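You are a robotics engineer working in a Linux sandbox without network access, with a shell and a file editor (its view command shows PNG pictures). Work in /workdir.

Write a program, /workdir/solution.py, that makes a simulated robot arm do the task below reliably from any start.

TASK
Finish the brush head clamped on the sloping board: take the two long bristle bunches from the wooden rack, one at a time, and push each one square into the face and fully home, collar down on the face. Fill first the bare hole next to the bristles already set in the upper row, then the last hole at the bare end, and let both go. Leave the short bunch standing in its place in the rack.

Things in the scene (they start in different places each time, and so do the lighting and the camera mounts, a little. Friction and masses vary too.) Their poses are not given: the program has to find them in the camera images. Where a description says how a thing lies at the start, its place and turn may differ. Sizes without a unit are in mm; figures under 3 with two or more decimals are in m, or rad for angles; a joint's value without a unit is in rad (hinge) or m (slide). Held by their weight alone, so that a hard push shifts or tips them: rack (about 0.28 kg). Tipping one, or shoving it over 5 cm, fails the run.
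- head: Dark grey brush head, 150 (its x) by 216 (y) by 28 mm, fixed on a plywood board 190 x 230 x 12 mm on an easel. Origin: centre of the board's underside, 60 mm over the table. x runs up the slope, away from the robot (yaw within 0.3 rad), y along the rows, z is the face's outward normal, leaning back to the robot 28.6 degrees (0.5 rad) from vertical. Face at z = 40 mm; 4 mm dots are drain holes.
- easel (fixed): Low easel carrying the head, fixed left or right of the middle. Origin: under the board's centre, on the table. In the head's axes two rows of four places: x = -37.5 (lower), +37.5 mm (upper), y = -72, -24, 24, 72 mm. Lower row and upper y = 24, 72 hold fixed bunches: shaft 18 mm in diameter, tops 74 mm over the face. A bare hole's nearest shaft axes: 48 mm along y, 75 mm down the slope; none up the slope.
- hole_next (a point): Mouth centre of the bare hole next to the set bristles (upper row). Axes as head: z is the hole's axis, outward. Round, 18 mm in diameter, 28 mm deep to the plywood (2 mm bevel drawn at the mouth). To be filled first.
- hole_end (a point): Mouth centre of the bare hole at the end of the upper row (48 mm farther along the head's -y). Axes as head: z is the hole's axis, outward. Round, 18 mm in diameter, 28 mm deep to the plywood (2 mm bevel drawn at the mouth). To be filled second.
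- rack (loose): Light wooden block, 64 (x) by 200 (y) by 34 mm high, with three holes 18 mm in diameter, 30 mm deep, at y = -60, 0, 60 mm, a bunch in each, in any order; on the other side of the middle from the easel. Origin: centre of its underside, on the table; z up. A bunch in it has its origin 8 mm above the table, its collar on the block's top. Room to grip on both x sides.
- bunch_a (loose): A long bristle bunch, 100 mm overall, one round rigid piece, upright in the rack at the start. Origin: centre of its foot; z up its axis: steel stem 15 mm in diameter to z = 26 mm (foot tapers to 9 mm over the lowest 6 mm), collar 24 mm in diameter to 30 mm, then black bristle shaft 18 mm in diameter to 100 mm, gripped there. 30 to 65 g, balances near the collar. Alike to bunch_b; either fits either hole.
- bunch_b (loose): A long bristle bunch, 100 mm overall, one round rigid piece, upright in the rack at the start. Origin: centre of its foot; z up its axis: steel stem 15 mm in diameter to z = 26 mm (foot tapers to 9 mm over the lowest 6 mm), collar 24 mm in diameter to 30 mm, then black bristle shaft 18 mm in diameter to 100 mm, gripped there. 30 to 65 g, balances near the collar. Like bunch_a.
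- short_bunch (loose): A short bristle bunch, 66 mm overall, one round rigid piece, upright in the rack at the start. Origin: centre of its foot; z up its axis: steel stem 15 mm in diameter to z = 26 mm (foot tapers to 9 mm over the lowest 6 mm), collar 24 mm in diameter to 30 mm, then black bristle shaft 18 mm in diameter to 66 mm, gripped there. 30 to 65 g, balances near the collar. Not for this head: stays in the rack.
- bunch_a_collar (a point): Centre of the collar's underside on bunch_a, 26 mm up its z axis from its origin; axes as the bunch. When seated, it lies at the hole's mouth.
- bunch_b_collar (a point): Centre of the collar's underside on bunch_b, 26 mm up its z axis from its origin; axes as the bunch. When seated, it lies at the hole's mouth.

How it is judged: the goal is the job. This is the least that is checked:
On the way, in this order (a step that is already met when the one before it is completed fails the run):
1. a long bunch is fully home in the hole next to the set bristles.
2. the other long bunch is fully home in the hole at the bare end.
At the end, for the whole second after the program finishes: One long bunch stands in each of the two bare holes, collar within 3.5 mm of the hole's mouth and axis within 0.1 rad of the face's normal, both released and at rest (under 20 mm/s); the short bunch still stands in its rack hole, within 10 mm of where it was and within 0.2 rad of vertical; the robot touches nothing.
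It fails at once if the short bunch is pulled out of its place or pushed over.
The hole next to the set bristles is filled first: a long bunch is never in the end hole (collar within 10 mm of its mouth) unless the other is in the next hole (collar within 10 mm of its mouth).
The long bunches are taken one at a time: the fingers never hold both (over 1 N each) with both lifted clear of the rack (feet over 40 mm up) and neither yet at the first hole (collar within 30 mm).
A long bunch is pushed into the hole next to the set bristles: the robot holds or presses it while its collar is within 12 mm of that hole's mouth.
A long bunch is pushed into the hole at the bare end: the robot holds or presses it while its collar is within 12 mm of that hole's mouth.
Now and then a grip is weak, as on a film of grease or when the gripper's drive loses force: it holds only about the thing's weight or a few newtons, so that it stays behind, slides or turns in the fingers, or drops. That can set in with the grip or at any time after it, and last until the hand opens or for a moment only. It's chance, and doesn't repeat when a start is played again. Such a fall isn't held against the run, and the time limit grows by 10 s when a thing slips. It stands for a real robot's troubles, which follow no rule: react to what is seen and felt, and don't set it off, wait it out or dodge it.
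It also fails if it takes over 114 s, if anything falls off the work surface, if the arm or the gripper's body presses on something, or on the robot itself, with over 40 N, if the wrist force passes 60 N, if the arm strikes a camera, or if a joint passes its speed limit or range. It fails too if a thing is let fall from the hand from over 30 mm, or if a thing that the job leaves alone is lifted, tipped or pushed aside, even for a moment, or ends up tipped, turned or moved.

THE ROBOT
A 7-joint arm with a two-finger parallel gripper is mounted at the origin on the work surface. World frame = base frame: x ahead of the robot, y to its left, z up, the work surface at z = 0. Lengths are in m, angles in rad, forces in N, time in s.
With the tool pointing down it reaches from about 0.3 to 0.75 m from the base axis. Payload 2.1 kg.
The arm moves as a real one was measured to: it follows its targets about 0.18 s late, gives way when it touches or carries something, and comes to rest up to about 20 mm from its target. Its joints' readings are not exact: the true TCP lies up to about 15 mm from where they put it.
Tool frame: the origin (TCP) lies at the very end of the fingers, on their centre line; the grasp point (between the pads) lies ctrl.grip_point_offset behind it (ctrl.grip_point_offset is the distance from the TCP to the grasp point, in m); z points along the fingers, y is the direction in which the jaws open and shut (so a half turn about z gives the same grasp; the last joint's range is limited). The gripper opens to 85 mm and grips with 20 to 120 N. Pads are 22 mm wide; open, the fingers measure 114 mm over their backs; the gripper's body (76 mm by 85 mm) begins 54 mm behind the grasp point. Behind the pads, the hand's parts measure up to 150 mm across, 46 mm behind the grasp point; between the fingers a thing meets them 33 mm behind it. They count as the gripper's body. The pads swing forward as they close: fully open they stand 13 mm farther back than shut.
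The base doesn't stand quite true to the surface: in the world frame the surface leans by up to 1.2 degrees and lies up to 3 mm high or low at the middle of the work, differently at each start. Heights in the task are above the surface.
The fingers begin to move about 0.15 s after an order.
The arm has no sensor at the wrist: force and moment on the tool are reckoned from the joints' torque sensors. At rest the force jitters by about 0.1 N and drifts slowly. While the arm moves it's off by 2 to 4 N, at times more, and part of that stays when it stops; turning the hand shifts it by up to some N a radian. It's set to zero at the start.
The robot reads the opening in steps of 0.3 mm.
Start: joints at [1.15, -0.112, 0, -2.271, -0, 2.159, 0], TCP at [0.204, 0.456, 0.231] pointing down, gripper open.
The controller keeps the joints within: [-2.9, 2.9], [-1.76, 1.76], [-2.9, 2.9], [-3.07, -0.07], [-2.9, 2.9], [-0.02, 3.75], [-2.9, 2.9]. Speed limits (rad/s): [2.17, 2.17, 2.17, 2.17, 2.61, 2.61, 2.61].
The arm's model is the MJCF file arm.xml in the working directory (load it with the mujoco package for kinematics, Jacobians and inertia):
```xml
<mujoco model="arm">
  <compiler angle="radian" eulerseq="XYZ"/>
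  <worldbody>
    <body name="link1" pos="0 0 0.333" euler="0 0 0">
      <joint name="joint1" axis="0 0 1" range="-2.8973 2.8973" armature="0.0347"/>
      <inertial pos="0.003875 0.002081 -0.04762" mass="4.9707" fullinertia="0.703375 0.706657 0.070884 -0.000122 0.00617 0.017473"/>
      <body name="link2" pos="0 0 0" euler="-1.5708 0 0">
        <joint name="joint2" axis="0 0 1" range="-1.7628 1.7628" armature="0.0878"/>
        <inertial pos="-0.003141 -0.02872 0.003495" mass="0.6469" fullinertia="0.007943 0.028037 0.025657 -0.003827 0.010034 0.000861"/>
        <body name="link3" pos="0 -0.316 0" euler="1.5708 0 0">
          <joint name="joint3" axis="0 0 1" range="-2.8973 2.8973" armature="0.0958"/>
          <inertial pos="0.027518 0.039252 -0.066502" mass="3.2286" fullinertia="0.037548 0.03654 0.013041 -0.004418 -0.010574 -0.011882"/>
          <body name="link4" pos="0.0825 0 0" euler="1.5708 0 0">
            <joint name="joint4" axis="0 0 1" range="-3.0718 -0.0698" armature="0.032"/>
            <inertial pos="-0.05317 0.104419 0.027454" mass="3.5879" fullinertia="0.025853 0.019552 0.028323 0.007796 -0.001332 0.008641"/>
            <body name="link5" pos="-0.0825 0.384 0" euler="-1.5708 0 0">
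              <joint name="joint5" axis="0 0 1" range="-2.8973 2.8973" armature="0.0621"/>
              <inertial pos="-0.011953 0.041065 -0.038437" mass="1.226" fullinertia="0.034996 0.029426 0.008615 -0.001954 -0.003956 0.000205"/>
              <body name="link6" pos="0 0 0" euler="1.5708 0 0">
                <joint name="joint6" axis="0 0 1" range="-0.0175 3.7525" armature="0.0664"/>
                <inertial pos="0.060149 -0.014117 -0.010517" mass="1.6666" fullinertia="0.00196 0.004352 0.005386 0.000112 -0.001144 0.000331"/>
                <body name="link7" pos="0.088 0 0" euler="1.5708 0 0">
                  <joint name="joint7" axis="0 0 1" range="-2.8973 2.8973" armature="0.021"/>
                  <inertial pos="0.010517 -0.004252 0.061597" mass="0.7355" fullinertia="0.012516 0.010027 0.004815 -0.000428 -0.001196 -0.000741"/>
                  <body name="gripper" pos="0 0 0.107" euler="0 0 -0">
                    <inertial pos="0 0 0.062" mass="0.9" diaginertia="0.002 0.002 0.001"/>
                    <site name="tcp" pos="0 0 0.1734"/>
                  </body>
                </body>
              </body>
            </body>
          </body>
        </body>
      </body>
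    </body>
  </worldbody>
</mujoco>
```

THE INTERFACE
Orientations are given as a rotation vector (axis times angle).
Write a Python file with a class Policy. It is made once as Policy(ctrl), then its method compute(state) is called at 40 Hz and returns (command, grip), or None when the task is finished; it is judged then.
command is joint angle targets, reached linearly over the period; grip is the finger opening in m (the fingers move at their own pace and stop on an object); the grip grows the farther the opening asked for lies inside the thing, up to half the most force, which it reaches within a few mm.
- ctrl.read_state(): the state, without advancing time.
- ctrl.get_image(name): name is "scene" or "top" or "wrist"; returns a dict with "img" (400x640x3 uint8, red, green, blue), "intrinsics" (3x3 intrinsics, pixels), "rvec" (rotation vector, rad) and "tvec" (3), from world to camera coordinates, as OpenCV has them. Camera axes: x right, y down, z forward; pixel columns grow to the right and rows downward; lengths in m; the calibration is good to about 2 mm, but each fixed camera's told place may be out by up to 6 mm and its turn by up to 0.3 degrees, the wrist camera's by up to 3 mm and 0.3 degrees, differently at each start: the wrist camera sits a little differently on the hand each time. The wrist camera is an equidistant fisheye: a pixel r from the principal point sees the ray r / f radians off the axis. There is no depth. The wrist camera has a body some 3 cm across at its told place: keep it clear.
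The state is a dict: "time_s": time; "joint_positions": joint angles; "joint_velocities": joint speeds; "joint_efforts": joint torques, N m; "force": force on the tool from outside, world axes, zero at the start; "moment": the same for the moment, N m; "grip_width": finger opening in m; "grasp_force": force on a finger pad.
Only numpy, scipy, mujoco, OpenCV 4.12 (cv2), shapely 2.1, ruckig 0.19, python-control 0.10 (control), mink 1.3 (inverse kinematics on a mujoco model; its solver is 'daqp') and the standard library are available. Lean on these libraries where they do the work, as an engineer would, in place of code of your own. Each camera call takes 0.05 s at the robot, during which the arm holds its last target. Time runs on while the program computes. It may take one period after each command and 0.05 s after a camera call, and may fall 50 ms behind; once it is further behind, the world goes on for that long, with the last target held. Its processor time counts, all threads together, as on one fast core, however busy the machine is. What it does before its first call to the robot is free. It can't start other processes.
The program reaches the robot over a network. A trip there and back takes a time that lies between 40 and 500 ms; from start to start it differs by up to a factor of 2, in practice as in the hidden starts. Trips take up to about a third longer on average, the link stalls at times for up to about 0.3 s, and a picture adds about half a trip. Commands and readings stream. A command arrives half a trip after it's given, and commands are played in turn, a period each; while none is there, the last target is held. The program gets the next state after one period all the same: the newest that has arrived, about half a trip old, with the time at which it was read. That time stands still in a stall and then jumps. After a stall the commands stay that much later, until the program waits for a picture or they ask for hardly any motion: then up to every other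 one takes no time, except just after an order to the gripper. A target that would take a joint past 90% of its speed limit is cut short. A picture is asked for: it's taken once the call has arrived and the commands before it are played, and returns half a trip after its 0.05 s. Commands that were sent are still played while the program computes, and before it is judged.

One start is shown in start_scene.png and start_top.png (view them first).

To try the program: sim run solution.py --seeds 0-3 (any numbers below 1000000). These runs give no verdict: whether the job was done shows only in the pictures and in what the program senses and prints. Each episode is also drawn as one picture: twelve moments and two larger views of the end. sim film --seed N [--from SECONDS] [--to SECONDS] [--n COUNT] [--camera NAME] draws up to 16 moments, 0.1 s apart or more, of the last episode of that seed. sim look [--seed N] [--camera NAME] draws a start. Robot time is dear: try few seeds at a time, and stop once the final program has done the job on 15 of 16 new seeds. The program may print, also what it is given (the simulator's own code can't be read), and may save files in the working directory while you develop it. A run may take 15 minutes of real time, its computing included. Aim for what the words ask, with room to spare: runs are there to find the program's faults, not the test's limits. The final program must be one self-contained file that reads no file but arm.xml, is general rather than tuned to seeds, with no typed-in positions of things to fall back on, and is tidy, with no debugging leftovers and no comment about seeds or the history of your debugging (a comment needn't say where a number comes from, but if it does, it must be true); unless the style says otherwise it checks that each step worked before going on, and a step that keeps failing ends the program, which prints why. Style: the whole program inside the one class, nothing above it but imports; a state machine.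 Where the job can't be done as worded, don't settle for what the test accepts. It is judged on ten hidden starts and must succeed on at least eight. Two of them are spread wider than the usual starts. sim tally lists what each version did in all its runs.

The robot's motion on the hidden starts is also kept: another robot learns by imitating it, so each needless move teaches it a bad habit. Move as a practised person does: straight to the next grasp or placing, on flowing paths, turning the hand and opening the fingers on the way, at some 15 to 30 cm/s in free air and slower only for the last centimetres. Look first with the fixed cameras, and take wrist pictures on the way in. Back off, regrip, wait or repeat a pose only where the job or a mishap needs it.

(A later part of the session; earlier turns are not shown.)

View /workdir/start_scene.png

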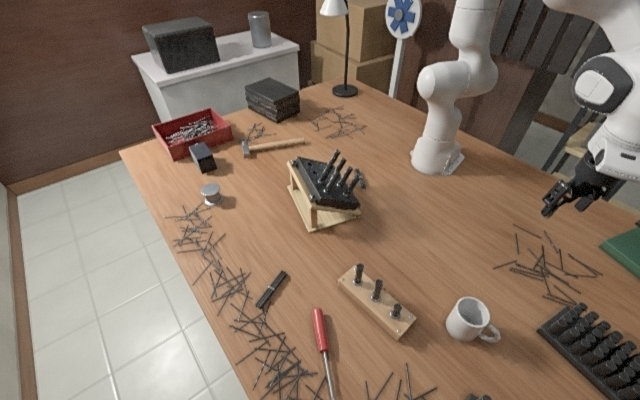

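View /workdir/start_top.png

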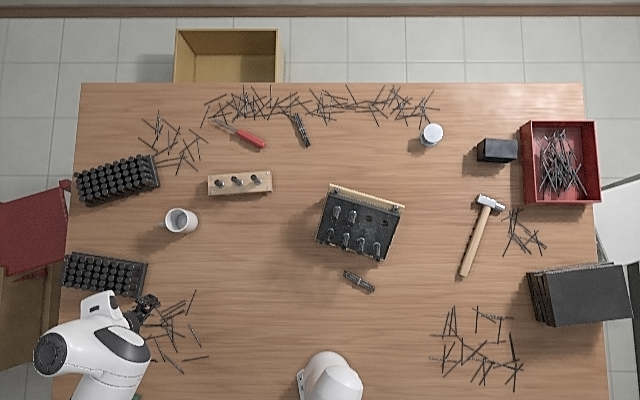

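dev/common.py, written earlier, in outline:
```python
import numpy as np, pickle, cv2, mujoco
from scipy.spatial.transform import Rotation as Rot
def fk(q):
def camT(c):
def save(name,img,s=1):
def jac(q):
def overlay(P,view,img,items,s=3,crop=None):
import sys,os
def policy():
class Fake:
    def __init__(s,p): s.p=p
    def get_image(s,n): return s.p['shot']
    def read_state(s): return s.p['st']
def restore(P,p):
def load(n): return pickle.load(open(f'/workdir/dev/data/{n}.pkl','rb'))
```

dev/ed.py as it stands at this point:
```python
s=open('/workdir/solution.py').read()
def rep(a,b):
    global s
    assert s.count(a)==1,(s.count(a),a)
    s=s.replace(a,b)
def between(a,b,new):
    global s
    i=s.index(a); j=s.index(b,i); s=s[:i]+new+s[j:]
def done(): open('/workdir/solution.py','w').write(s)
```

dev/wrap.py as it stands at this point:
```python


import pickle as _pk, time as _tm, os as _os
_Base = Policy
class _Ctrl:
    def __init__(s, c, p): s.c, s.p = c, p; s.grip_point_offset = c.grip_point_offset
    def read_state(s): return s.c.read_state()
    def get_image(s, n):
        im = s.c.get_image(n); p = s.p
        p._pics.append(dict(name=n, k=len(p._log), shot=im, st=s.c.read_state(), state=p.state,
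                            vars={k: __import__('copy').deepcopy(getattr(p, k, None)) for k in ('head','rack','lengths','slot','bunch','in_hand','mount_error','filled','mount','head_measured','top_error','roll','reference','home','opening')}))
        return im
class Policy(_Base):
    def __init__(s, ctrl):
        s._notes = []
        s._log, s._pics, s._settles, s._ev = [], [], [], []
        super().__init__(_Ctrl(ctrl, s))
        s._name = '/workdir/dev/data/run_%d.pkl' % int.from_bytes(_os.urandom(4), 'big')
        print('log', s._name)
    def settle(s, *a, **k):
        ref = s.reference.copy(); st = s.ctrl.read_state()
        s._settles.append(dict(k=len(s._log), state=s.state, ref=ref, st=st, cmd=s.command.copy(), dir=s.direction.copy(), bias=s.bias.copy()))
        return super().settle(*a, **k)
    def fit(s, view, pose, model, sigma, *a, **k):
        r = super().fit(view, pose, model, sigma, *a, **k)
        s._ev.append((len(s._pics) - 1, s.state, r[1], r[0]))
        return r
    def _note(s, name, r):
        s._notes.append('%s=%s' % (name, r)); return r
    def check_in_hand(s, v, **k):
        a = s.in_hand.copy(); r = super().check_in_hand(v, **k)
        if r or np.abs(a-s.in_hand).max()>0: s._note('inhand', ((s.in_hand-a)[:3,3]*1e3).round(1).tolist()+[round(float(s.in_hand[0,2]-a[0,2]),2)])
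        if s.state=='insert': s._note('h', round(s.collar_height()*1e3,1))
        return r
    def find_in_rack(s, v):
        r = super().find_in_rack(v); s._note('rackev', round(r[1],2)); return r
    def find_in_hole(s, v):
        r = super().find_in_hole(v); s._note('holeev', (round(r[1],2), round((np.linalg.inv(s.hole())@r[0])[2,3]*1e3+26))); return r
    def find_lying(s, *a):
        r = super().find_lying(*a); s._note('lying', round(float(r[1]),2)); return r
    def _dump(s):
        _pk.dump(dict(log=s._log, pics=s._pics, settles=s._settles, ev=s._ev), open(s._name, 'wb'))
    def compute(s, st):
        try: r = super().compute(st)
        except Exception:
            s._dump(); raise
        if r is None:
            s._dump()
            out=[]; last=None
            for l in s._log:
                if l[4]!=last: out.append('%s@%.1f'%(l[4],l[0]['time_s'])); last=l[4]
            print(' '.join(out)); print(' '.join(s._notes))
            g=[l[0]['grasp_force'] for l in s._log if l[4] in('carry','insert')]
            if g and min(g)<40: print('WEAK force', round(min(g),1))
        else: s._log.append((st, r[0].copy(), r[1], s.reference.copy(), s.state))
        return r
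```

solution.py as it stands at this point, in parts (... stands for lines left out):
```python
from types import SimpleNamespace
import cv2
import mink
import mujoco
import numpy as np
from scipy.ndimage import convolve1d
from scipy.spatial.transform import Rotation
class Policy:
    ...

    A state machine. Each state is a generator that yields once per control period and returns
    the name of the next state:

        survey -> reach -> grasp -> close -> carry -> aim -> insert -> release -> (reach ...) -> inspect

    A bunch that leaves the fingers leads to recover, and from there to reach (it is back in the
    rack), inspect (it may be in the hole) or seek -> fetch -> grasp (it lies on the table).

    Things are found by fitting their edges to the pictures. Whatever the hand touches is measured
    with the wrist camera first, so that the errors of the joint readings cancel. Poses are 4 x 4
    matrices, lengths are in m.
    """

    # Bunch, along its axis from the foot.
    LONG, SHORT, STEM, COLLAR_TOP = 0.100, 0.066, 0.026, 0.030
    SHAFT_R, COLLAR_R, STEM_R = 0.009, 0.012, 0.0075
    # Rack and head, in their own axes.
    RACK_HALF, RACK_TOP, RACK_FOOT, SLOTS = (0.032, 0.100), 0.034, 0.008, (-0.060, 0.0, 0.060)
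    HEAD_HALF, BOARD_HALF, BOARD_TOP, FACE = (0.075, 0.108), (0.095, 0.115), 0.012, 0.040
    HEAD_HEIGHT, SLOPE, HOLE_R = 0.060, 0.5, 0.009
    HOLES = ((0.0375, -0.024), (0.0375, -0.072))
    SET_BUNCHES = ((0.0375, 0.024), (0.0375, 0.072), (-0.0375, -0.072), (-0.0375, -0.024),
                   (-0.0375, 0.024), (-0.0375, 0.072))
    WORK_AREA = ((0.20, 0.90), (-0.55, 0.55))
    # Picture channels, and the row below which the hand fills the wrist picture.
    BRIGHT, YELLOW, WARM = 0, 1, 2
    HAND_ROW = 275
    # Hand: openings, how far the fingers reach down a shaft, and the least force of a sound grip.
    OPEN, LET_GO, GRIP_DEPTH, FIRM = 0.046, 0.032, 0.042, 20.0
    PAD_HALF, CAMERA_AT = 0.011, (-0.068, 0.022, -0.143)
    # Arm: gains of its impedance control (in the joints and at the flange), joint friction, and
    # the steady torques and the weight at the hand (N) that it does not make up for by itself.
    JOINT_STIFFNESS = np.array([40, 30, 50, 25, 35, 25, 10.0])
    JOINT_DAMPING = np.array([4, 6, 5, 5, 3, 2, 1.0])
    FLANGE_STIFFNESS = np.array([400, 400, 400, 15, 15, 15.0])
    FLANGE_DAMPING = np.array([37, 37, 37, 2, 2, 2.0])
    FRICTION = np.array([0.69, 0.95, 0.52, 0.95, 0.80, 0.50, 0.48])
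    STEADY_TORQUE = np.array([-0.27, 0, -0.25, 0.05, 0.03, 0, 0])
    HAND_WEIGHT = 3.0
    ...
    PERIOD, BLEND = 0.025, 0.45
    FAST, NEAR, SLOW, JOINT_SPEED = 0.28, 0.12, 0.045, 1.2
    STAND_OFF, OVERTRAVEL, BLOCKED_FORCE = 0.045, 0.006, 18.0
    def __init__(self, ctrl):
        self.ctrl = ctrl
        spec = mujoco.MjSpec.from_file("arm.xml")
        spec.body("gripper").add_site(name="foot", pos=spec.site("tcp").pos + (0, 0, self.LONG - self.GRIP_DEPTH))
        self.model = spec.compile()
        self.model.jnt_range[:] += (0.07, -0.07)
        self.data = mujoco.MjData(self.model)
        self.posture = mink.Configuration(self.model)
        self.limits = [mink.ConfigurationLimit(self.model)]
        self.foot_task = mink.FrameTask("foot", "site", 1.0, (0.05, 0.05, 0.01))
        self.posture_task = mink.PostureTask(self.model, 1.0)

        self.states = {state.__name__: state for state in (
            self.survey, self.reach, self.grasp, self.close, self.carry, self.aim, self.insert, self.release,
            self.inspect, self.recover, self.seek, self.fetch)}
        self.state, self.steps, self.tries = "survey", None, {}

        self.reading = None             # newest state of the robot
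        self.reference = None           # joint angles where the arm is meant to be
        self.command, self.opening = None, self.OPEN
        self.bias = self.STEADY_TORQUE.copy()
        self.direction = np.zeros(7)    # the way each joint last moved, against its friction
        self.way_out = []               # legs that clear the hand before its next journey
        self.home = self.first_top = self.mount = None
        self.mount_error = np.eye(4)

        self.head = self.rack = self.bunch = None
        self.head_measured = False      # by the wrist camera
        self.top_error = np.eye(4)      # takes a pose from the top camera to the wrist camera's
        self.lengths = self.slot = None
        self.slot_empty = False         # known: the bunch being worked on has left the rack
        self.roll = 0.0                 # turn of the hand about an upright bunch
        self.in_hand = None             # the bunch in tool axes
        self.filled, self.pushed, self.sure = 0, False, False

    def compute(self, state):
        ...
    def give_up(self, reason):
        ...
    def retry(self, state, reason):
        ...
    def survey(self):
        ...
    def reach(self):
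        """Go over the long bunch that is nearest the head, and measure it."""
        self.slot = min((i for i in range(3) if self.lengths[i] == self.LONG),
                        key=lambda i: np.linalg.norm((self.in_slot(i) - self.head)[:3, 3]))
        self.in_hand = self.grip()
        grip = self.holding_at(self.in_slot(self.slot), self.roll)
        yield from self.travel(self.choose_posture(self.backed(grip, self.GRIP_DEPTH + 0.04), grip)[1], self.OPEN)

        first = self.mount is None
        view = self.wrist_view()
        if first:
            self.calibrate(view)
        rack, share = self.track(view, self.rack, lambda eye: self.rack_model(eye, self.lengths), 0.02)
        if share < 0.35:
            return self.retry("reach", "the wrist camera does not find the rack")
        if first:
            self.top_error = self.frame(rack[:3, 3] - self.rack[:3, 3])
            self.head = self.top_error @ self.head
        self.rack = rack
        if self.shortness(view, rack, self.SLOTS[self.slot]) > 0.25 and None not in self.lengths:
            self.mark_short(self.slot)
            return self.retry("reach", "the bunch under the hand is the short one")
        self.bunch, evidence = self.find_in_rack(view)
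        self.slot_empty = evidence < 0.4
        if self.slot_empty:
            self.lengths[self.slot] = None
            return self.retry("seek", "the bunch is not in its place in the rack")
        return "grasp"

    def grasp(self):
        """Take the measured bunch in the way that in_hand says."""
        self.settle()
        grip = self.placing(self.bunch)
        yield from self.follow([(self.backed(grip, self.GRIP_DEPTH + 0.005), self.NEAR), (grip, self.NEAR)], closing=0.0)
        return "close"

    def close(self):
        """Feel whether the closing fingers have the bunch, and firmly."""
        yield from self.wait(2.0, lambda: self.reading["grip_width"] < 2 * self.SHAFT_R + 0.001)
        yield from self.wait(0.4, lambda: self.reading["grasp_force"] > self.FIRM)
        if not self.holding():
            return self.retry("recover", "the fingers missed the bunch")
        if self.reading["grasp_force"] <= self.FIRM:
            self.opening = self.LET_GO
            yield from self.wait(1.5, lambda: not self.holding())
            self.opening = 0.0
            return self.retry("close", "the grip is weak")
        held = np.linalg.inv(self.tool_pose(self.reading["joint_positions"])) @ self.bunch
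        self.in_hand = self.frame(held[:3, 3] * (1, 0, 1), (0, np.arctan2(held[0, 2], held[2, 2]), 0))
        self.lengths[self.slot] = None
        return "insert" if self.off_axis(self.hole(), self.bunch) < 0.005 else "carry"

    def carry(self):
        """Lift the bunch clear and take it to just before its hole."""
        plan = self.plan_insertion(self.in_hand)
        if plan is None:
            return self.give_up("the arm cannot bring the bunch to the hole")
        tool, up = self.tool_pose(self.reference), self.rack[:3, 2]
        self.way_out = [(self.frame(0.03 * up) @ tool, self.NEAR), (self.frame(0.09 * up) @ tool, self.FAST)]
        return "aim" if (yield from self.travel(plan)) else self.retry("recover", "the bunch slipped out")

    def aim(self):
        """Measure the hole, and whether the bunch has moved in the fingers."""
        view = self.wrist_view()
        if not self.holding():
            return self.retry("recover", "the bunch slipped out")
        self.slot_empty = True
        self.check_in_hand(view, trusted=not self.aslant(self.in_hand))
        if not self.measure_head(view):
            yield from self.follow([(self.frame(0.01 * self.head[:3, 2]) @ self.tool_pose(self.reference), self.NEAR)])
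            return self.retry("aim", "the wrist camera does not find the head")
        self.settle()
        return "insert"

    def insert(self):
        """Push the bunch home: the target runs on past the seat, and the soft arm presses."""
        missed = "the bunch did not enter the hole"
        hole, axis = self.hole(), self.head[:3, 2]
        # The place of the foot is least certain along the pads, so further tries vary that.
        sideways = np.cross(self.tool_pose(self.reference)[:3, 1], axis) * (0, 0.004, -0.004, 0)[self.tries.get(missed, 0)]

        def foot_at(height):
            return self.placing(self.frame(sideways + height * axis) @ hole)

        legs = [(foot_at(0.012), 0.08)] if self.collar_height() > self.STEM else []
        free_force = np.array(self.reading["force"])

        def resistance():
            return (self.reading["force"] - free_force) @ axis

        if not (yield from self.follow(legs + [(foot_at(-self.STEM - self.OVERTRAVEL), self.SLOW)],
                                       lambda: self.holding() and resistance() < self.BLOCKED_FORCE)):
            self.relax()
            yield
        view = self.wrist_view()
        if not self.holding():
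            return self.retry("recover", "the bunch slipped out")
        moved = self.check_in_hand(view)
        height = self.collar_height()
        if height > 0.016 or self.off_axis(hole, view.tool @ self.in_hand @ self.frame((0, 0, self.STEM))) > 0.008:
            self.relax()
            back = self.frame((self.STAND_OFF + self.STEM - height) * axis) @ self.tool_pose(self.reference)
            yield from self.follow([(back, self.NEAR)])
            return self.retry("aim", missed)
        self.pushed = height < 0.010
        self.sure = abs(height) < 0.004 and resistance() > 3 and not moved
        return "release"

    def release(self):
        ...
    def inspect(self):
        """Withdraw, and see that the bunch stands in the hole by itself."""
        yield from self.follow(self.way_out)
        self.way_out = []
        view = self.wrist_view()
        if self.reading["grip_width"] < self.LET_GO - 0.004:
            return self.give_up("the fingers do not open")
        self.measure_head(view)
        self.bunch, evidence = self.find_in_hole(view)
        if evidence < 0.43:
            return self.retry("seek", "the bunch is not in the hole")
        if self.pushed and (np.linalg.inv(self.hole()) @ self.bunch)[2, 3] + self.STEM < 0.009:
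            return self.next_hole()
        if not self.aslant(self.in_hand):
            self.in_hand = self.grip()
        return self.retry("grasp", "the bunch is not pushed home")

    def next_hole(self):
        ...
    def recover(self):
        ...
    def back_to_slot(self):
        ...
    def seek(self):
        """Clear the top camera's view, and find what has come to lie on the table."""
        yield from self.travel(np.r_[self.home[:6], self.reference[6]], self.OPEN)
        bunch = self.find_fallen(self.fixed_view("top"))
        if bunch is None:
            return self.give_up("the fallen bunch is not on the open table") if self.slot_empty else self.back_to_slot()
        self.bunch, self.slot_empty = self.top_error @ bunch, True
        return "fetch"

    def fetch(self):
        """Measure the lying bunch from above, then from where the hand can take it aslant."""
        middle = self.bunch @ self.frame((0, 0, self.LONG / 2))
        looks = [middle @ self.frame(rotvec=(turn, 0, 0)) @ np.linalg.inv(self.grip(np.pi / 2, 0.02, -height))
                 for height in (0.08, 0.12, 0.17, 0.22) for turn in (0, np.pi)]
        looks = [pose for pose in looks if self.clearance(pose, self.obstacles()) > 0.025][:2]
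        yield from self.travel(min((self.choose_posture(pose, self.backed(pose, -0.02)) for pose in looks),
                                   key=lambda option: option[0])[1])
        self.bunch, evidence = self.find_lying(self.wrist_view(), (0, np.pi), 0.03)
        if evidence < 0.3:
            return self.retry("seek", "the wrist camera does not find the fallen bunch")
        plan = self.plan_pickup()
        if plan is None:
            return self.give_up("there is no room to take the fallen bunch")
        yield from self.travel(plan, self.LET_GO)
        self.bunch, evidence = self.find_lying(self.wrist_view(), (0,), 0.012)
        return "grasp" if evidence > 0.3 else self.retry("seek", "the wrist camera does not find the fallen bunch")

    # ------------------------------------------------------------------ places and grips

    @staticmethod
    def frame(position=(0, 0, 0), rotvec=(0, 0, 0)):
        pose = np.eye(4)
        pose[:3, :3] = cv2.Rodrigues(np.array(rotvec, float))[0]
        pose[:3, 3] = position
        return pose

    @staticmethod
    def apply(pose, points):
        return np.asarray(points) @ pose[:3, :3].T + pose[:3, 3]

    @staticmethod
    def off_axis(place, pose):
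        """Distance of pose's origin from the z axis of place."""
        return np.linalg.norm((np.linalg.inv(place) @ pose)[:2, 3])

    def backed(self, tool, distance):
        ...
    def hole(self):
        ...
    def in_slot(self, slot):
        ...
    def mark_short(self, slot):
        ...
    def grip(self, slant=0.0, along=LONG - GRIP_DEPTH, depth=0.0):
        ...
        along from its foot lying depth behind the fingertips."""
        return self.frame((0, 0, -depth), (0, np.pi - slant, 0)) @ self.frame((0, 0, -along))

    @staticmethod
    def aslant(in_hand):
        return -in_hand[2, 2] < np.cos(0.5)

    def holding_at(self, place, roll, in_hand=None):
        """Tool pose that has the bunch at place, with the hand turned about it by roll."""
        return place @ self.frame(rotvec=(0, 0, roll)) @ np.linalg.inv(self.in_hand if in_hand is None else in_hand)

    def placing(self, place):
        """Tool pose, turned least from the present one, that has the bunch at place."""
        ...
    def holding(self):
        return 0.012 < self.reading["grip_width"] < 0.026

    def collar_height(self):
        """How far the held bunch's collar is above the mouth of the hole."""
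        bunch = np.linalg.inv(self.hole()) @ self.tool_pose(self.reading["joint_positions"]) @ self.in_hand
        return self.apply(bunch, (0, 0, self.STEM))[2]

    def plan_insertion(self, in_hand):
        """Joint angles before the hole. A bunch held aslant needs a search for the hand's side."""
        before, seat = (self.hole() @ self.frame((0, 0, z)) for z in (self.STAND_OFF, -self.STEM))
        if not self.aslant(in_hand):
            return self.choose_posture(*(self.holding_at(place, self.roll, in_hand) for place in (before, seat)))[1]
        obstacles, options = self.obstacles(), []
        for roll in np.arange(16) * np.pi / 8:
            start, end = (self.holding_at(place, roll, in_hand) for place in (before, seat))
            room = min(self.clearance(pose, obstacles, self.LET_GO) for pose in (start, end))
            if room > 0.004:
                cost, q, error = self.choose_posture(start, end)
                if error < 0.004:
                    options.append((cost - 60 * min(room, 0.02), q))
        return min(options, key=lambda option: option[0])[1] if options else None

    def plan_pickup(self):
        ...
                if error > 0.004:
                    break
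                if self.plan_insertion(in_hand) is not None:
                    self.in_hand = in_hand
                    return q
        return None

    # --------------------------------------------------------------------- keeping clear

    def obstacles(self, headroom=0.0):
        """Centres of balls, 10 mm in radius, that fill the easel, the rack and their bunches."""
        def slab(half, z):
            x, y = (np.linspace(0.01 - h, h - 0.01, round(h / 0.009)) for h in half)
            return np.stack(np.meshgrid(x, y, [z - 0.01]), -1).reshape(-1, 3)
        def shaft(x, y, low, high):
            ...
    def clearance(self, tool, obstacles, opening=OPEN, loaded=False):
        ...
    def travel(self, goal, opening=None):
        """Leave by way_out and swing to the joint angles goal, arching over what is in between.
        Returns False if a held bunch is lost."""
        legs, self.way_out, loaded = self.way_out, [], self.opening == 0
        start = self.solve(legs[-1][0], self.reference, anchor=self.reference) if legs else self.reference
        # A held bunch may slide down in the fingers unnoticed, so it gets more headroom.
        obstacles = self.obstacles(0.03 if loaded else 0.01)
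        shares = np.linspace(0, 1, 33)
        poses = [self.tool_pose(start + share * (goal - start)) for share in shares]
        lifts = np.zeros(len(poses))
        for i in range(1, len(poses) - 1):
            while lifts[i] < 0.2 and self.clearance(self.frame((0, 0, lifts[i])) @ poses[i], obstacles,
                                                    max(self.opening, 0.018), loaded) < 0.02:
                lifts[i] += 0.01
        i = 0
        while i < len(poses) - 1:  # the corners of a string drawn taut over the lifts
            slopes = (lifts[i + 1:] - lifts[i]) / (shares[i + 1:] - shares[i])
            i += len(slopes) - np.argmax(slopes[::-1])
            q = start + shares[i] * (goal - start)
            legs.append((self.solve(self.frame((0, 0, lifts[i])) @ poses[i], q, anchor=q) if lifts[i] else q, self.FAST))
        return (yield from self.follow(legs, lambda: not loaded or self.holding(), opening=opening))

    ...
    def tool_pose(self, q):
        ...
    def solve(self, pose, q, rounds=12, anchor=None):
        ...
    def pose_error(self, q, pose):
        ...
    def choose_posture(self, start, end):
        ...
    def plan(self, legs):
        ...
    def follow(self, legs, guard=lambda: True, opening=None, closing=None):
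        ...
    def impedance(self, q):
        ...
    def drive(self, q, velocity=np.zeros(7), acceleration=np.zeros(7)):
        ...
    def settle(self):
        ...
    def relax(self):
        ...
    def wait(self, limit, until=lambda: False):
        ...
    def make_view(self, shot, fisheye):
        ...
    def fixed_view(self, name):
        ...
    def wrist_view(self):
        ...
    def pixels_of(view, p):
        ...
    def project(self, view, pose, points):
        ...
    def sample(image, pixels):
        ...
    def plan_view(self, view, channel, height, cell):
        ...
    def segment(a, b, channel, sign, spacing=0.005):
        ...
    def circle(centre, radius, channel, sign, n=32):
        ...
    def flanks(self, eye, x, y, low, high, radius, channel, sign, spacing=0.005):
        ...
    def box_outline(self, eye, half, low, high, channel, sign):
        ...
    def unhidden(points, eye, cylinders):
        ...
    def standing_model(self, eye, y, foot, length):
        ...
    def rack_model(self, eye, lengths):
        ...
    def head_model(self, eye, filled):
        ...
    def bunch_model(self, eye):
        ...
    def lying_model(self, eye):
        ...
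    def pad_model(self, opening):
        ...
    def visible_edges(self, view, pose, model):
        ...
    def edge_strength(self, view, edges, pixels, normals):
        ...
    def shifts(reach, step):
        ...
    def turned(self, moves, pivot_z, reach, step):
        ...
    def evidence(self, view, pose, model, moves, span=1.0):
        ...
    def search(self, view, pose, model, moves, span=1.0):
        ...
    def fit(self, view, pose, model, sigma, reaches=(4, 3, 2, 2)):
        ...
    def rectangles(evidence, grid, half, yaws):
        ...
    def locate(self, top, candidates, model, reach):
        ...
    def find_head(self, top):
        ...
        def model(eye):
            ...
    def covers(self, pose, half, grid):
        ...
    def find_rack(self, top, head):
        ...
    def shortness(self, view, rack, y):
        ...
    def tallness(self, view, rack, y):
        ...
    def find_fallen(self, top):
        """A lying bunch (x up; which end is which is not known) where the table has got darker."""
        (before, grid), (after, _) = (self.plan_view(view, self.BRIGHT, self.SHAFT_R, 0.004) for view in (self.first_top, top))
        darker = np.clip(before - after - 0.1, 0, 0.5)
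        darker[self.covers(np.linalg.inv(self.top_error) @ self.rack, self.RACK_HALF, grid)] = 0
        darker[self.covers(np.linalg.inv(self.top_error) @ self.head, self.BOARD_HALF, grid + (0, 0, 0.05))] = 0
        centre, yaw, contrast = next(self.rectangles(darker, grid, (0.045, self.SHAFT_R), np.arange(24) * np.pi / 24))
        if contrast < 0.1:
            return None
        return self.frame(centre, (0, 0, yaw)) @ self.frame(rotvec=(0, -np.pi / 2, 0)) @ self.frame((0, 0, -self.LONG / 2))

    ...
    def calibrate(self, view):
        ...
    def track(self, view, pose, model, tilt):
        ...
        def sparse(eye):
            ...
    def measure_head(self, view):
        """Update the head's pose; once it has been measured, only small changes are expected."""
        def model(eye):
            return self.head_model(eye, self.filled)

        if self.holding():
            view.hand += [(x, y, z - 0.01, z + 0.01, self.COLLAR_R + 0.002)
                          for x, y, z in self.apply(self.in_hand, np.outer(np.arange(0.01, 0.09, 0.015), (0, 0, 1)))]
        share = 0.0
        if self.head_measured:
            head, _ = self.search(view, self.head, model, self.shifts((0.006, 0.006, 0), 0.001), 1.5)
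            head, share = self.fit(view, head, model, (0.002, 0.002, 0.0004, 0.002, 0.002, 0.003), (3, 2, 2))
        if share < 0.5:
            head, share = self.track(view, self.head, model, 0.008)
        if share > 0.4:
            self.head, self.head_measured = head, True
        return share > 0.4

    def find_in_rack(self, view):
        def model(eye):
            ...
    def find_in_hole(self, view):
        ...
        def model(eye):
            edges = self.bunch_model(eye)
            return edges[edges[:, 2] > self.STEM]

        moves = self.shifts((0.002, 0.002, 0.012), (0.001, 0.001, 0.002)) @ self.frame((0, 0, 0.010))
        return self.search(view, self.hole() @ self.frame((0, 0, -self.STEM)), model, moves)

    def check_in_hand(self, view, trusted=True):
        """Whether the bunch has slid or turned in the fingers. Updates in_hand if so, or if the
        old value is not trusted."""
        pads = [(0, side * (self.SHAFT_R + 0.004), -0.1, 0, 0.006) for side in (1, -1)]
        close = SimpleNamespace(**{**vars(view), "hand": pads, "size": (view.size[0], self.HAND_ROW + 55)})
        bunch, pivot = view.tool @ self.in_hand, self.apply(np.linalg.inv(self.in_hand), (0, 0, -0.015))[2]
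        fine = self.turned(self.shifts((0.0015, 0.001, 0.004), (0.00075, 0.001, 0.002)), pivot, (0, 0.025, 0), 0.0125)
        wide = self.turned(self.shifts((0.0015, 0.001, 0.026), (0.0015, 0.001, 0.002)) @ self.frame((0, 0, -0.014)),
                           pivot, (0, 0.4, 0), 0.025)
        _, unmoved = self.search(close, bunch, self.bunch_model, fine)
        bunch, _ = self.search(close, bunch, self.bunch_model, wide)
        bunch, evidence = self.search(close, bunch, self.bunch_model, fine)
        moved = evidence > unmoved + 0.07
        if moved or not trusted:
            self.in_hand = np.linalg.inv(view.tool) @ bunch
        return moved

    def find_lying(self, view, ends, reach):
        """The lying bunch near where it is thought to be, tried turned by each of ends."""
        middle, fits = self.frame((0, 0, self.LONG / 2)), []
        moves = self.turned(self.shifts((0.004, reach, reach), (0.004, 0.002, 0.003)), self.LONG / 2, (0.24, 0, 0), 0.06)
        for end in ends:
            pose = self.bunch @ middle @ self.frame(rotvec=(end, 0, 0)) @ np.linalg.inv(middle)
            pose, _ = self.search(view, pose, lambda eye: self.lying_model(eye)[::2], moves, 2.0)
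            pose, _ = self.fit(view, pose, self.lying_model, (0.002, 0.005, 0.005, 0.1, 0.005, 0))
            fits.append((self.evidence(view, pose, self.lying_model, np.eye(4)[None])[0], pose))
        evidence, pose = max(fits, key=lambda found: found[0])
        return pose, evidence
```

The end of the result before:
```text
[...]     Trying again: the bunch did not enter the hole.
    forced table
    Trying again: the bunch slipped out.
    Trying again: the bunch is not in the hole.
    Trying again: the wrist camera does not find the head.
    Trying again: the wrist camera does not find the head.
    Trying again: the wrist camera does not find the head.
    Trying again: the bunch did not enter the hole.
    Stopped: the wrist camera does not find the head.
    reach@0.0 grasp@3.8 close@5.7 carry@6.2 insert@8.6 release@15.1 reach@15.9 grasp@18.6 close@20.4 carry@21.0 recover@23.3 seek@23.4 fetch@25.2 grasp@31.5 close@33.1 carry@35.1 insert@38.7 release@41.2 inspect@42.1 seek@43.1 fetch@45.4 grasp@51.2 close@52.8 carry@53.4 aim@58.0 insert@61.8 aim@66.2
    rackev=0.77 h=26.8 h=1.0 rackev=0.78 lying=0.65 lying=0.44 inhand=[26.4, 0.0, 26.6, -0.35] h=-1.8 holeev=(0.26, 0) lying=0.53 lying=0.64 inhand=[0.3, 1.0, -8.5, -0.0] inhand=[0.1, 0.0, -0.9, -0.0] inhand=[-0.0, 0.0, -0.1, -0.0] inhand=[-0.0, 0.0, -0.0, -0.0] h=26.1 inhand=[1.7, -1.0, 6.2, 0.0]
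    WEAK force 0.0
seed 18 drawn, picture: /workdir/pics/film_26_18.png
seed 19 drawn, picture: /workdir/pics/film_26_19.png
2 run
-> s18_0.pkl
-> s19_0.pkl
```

```bash
cd /workdir/dev; cat > rec.py <<'E'
from common import *
P=policy(); np.set_printoptions(precision=1)
outs=[]
for name in sys.argv[1:]:
  d=load(name); go=False; n=0
  for i,p in enumerate(d['pics']):
    if p['state']=='fetch' or (go and p['name']=='wrist'):
        go=True; n+=1
        restore(P,p); v=P.wrist_view(); it=[]; txt=p['state']
        if p['state']=='fetch':
            b,e=P.find_lying(v,(0,np.pi),.03); it=[(b,P.lying_model,(0,255,0))]
        elif p['state'] in('aim','insert'):
            a=P.in_hand.copy(); P.check_in_hand(v,trusted=p['state']!='aim'); txt+=' slant %.2f'%np.arctan2(a[0,2],-a[2,2])
            if p['state']=='aim': txt+=str(P.measure_head(v))
            it=[(v.tool@P.in_hand,P.bunch_model,(255,0,0)),(P.head,lambda e:P.head_model(e,P.filled),(0,255,0))]
        o=overlay(P,v,np.uint8(255*(p['shot']['img']/255)**.7),it,1,(0,340,140,540)).copy(); cv2.putText(o,txt,(5,20),0,.6,(255,255,0),2); outs.append(o)
while len(outs)%5: outs.append(outs[0]*0)
save('m',np.vstack([np.hstack(outs[i:i+5]) for i in range(0,len(outs),5)]))
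E
python rec.py s18_0 s19_0
```

View /workdir/dev/m.png

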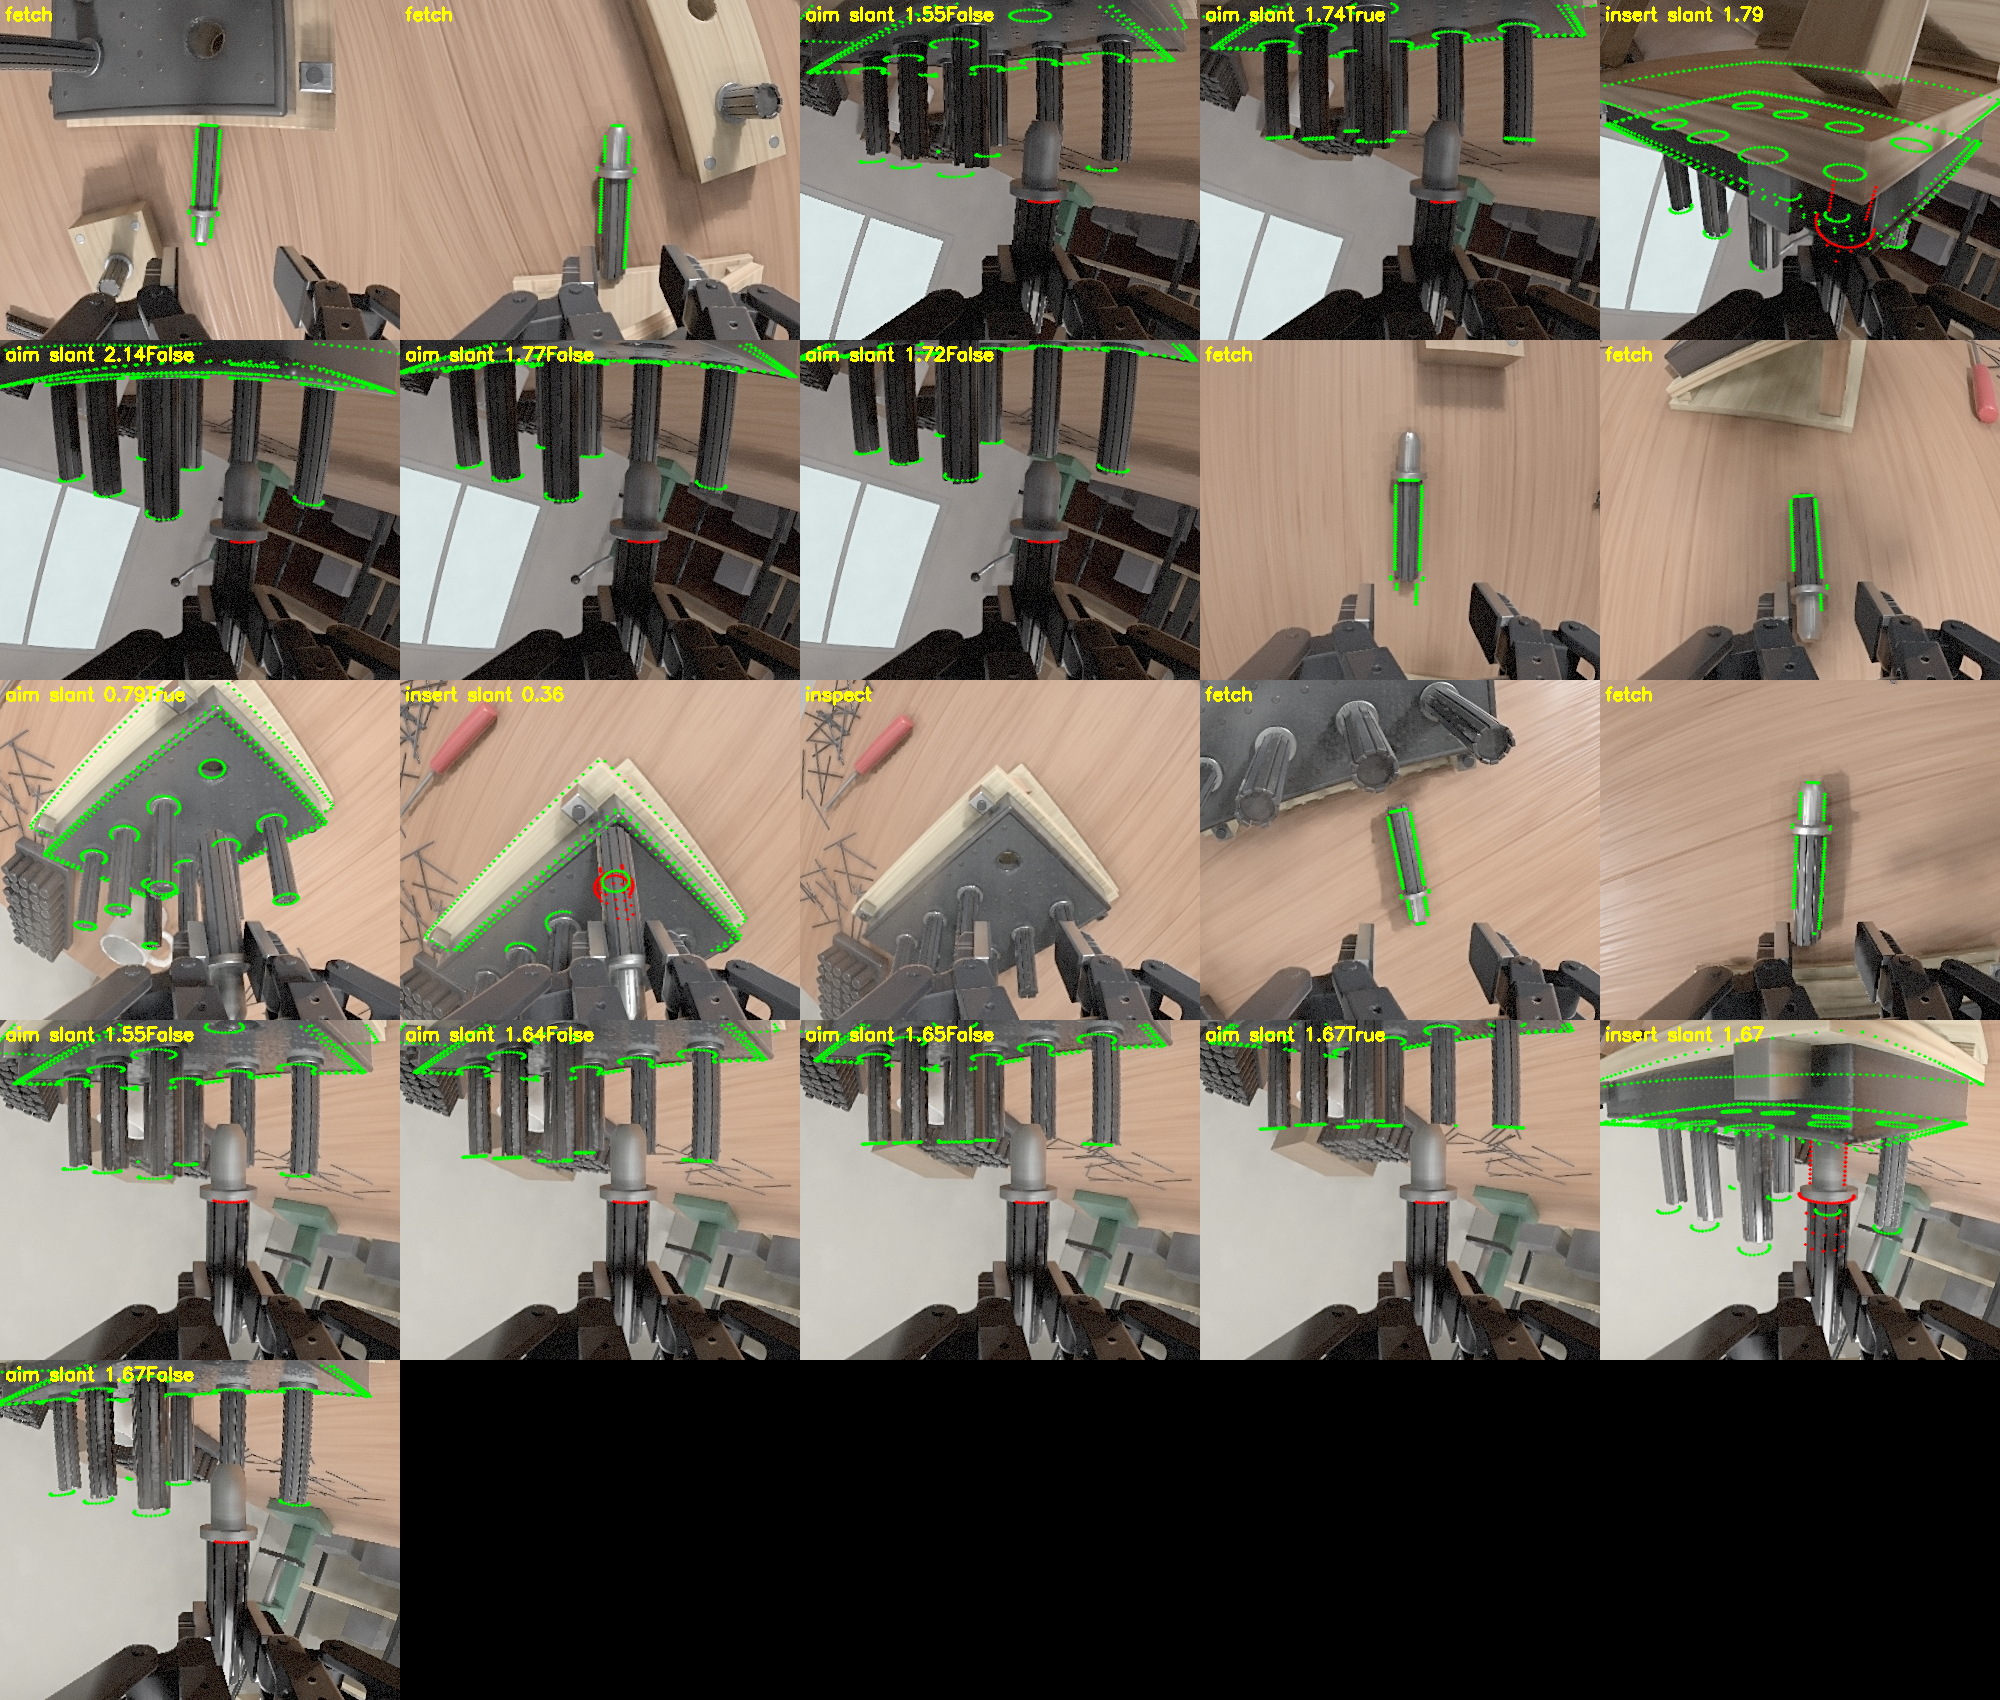

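```bash
cd /workdir/dev; python - <<'E'
from ed import *
rep('''    rack), inspect (it may be in the hole) or seek -> fetch -> grasp (it lies on the table).
''','''    rack), inspect (it may be in the hole) or seek -> hover -> approach -> grasp (it lies on the
    table). A lying bunch is taken and inserted aslant, by way of relay if it lies awkwardly.
''')
rep("self.inspect, self.recover, self.seek, self.fetch)}","self.inspect, self.recover, self.seek, self.hover, self.approach, self.relay)}")
rep("    PAD_HALF, CAMERA_AT","    # Grips on a lying bunch, as (slant, distance from its foot): to insert it, and to move it.\n    INSERTING_GRIP = (0.75, 0.078)\n    MOVING_GRIPS = [(slant, along) for slant in (1.57, -1.57, 2.2, -2.2, 1.0, -1.0) for along in (0.05, 0.075, 0.09)]\n    PAD_HALF, CAMERA_AT")
rep("        self.head_measured = False      # by the wrist camera\n","        self.head_seen_from = None      # tool pose at the last wrist measurement of the head\n")
rep("        self.in_hand = None             # the bunch in tool axes\n","        self.in_hand = None             # the bunch in tool axes\n        self.lying_grip = None          # the grip chosen for a bunch on the table\n")
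rep("        self.in_hand = self.grip()\n        grip = self.holding_at","        self.in_hand, self.lying_grip = self.grip(), None\n        grip = self.holding_at")
rep('''        grip = self.placing(self.bunch)
        yield from self.follow([(self.backed(grip, self.GRIP_DEPTH + 0.005), self.NEAR), (grip, self.NEAR)], closing=0.0)
''','''        grip = self.placing(self.bunch)
        legs = [(self.backed(grip, self.GRIP_DEPTH + 0.005), self.NEAR)]
        # Beside a lying bunch the fingertips come down gently on the table.
        legs += [(self.backed(grip, -self.OVERTRAVEL), self.SLOW) if self.lying_grip else (grip, self.NEAR)]
        yield from self.follow(legs, closing=0.0)
''')
rep('''        held = np.linalg.inv(self.tool_pose''','''        if self.lying_grip:
            return "carry" if self.lying_grip == self.INSERTING_GRIP else "relay"
        held = np.linalg.inv(self.tool_pose''')
rep("self.plan_insertion(self.in_hand)\n        if plan is None:","self.plan_insertion()\n        if plan is None:")
rep('''        tool, up = self.tool_pose(self.reference), self.rack[:3, 2]
        self.way_out = [(self.frame(0.03 * up) @ tool, self.NEAR), (self.frame(0.09 * up) @ tool, self.FAST)]
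''','''        self.way_out = self.lifting()
''')
rep("self.check_in_hand(view, trusted=not self.aslant(self.in_hand))","self.check_in_hand(view)")
rep('''    def check_in_hand(self, view, trusted=True):
        """Whether the bunch has slid or turned in the fingers. Updates in_hand if so, or if the
        old value is not trusted."""''','''    def check_in_hand(self, view):
        """Update in_hand if the bunch has slid or turned in the fingers; returns whether it has."""''')
rep("if moved or not trusted:","if moved:")
rep("        if not self.aslant(self.in_hand):\n            self.in_hand = self.grip()\n","        self.in_hand, self.lying_grip = self.in_hand if self.aslant() else self.grip(), None\n")
rep('''    @staticmethod
    def aslant(in_hand):
        return -in_hand[2, 2] < np.cos(0.5)
''','''    def aslant(self):
        return -self.in_hand[2, 2] < np.cos(0.5)
''')
rep('''True
        return "fetch"
''','''True
        return "hover"
''')
between("    def fetch(self):","    # ------------------------------------------------------------------ places and grips",'''    def hover(self):
        """Measure the lying bunch from above, and see which end is its foot."""
        middle, obstacles = self.bunch @ self.frame((0, 0, self.SHAFT_MIDDLE)), self.obstacles()
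        looks = [middle @ self.frame(rotvec=(turn, 0, 0)) @ np.linalg.inv(self.grip(np.pi / 2, 0.03, -height))
                 for height in (0.09, 0.13, 0.18, 0.24) for turn in (0, np.pi)]
        looks = [pose for pose in looks if self.clearance(pose, obstacles) > 0.025][:2]
        yield from self.travel(min((self.choose_posture(pose, self.backed(pose, -0.02)) for pose in looks),
                                   key=lambda option: option[0])[1])
        self.bunch, evidence = self.find_lying(self.wrist_view(), (0, np.pi), 0.03)
        return "approach" if evidence > 0.3 else self.retry("seek", "the wrist camera does not find the fallen bunch")

    def approach(self):
        """Choose a grip on the lying bunch, go to just before it and measure once more."""
        obstacles = self.obstacles()
        for self.lying_grip in [self.INSERTING_GRIP] + self.MOVING_GRIPS:
            plan = self.plan_pickup(self.bunch, self.lying_grip, obstacles)
            if plan is not None:
                break
        else:
            return self.give_up("there is no room to take the fallen bunch")
        self.in_hand = self.table_grip(*self.lying_grip)
        yield from self.travel(plan, self.LET_GO)
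        self.bunch, evidence = self.find_lying(self.wrist_view(), (0,), 0.015)
        return "grasp" if evidence > 0.3 else self.retry("seek", "the wrist camera does not find the fallen bunch")

    def relay(self):
        """Lay the bunch down again where the inserting grip has room."""
        obstacles = self.obstacles()
        for place in self.bare_places():
            if self.plan_pickup(place, self.INSERTING_GRIP, obstacles, 0.015) is not None:
                plan = self.plan_pickup(place, self.lying_grip, obstacles, 0.015)
                if plan is not None:
                    break
        else:
            self.opening = self.LET_GO
            yield from self.wait(0.3)
            return self.give_up("there is no place to lay the fallen bunch")
        self.way_out = self.lifting()
        if not (yield from self.travel(plan)):
            return self.retry("recover", "the bunch slipped out")
        down = self.placing(place)
        yield from self.follow([(self.backed(down, 0.015), self.NEAR), (self.backed(down, -self.OVERTRAVEL), self.SLOW)])
        self.opening, self.bunch = self.LET_GO, place
        yield from self.wait(0.3)
        self.way_out = [(self.backed(down, 0.05), self.NEAR)]
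        return self.retry("approach", "the fallen bunch lay awkwardly")

''')
between("    def plan_insertion(","    # --------------------------------------------------------------------- keeping clear",'''    def lifting(self):
        """Legs straight up, far enough to free a bunch from the rack even if it slides."""
        tool, up = self.tool_pose(self.reference), self.rack[:3, 2]
        return [(self.frame(0.03 * up) @ tool, self.NEAR), (self.frame(0.09 * up) @ tool, self.FAST)]

    def plan_insertion(self):
        """Joint angles before the hole. A bunch held aslant needs a search for the hand's side."""
        before, seat = (self.hole() @ self.frame((0, 0, z)) for z in (self.STAND_OFF, -self.STEM))
        if not self.aslant():
            return self.choose_posture(self.holding_at(before, self.roll), self.holding_at(seat, self.roll))[1]
        obstacles, options = self.obstacles(), []
        for roll in np.arange(16) * np.pi / 8:
            start, end = self.holding_at(before, roll), self.holding_at(seat, roll)
            room = min(self.clearance(pose, obstacles, self.LET_GO) for pose in (start, end))
            if room > 0.004:
                cost, q, error = self.choose_posture(start, end)
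                if error < 0.004:
                    options.append((cost - 60 * min(room, 0.02), q))
        return min(options, key=lambda option: option[0])[1] if options else None

    def table_grip(self, slant, along):
        """The grip on a lying bunch in which the lowest corner of the fingers meets the table."""
        axis_height = self.COLLAR_R - self.LYING_PITCH * (along - self.STEM)
        return self.grip(slant, along, (axis_height - self.PAD_HALF * abs(np.cos(slant))) / abs(np.sin(slant)))

    def plan_pickup(self, bunch, lying_grip, obstacles, room=0.002):
        """Joint angles from which the hand goes straight to a grip on a lying bunch, if it can."""
        grip = bunch @ self.frame(rotvec=(0, 0, np.pi * (lying_grip[0] < 0))) @ np.linalg.inv(self.table_grip(*lying_grip))
        if min(self.clearance(self.backed(grip, back), obstacles, self.LET_GO) for back in (0, 0.04, 0.08)) < room:
            return None
        start = self.backed(grip, 0.08)
        _, q, error = self.choose_posture(start, grip)
        return q if error < 0.004 and self.pose_error(q, start) < 0.012 else None

''')
rep('''    def holding_at(self, place, roll, in_hand=None):''','''    def holding_at(self, place, roll):''')
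rep("np.linalg.inv(self.in_hand if in_hand is None else in_hand)","np.linalg.inv(self.in_hand)")
rep("    SHAFT_R, COLLAR_R, STEM_R = 0.009, 0.012, 0.0075\n","    SHAFT_R, COLLAR_R, STEM_R, SHAFT_MIDDLE = 0.009, 0.012, 0.0075, 0.065\n    LYING_PITCH = (COLLAR_R - SHAFT_R) / (LONG - COLLAR_TOP)  # resting on its collar and its tips\n")
rep("(0.045, self.SHAFT_R), np.arange(24)","(0.035, self.SHAFT_R), np.arange(24)")
rep('''        return self.frame(centre, (0, 0, yaw)) @ self.frame(rotvec=(0, -np.pi / 2, 0)) @ self.frame((0, 0, -self.LONG / 2))
''','''        return self.lying_at(self.apply(self.top_error, centre), yaw)

    def lying_at(self, centre, yaw):
        """A lying bunch with the middle of its shaft at centre; its x axis points up."""
        return (self.frame(centre, (0, 0, yaw)) @ self.frame(rotvec=(0, -np.pi / 2 - self.LYING_PITCH, 0))
                @ self.frame((0, 0, -self.SHAFT_MIDDLE)))

    def bare_places(self):
        """Poses for a lying bunch on bare table within easy reach, nearest to the bunch first."""
        warm, grid = self.plan_view(self.first_top, self.WARM, 0, 0.005)
        bare = cv2.erode(warm, cv2.getStructuringElement(cv2.MORPH_ELLIPSE, (31, 31))) > 0.6 * np.median(warm)
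        bare &= np.abs(np.linalg.norm(grid, axis=-1) - 0.52) < 0.12
        now, up = self.apply(self.bunch, (0, 0, self.SHAFT_MIDDLE)), self.rack[:3, 2]
        shifts = (self.apply(self.top_error, grid[::8, ::8][bare[::8, ::8]]) - now) * (1, 1, 0)
        heading = np.arctan2(-self.bunch[1, 2], -self.bunch[0, 2])
        for shift in sorted(shifts, key=np.linalg.norm)[:30]:
            for turn in np.pi / 4 * np.array([0, 1, -1, 2, -2, 3, -3, 4]):
                yield self.lying_at(now + shift - (shift @ up) * up, heading + turn)
''')
rep("self.bunch, self.slot_empty = self.top_error @ bunch, True","self.bunch, self.slot_empty = bunch, True")
rep('"""A lying bunch (x up; which end is which is not known) where the table has got darker."""','"""A lying bunch, either way round, where the table has got darker since the start."""')
between("    def find_lying(","        evidence, pose = max(fits",'''    def find_lying(self, view, turns, reach):
        """The lying bunch near where it is thought to be, tried after each of turns."""
        centre = self.apply(self.bunch, (0, 0, self.SHAFT_MIDDLE))
        heading, fits = np.arctan2(-self.bunch[1, 2], -self.bunch[0, 2]), []
        moves = self.turned(self.shifts((0.004, reach, reach), (0.004, 0.002, 0.003)), self.SHAFT_MIDDLE, (0.24, 0, 0), 0.06)
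        for turn in turns:
            pose, _ = self.search(view, self.lying_at(centre, heading + turn), lambda eye: self.lying_model(eye)[::2], moves, 2.0)
            pose, _ = self.fit(view, pose, self.lying_model, (0.002, 0.005, 0.005, 0.1, 0.005, 0))
            fits.append((self.evidence(view, pose, self.lying_model, np.eye(4)[None])[0], pose))
''')
rep('''        """Update the head's pose; once it has been measured, only small changes are expected."""''','''        """Update the head's pose. Seen much as last time, it can have changed only a little."""''')
rep("        if self.head_measured:\n","        if self.head_seen_from is not None and np.linalg.norm(view.tool - self.head_seen_from) < 0.4:\n")
rep("self.head, self.head_measured = head, True","self.head, self.head_seen_from = head, view.tool")
rep('''            while lifts[i] < 0.2 and self.clearance''','''            lifts[i] = max(0, self.rack[2, 3] + 0.045 - poses[i][2, 3])
            while lifts[i] < 0.2 and self.clearance''')
done()
s=open('wrap.py').read().replace("'head_measured'","'head_seen_from','lying_grip'"); open('wrap.py','w').write(s)
s=open('rec.py').read().replace("p['state']=='fetch'","p['state'] in('hover','approach','fetch')").replace(",trusted=p['state']!='aim'","").replace("P.find_lying(v,(0,np.pi),.03)","P.find_lying(v,(0,) if p['state']=='approach' else (0,np.pi),.03)"); open('rec.py','w').write(s)
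E
python - <<'E'
from common import *
P=policy()
T=P.lying_at((0,0,0),0); print(T, P.apply(T,(0,0,0)),P.apply(T,(0,0,.1)))
E
```

```text
[[-0.0428  0.     -0.9991  0.0649]
 [ 0.      1.      0.      0.    ]
 [ 0.9991  0.     -0.0428  0.0028]
 [ 0.      0.      0.      1.    ]] [0.0649 0.     0.0028] [-0.035   0.     -0.0015]
```

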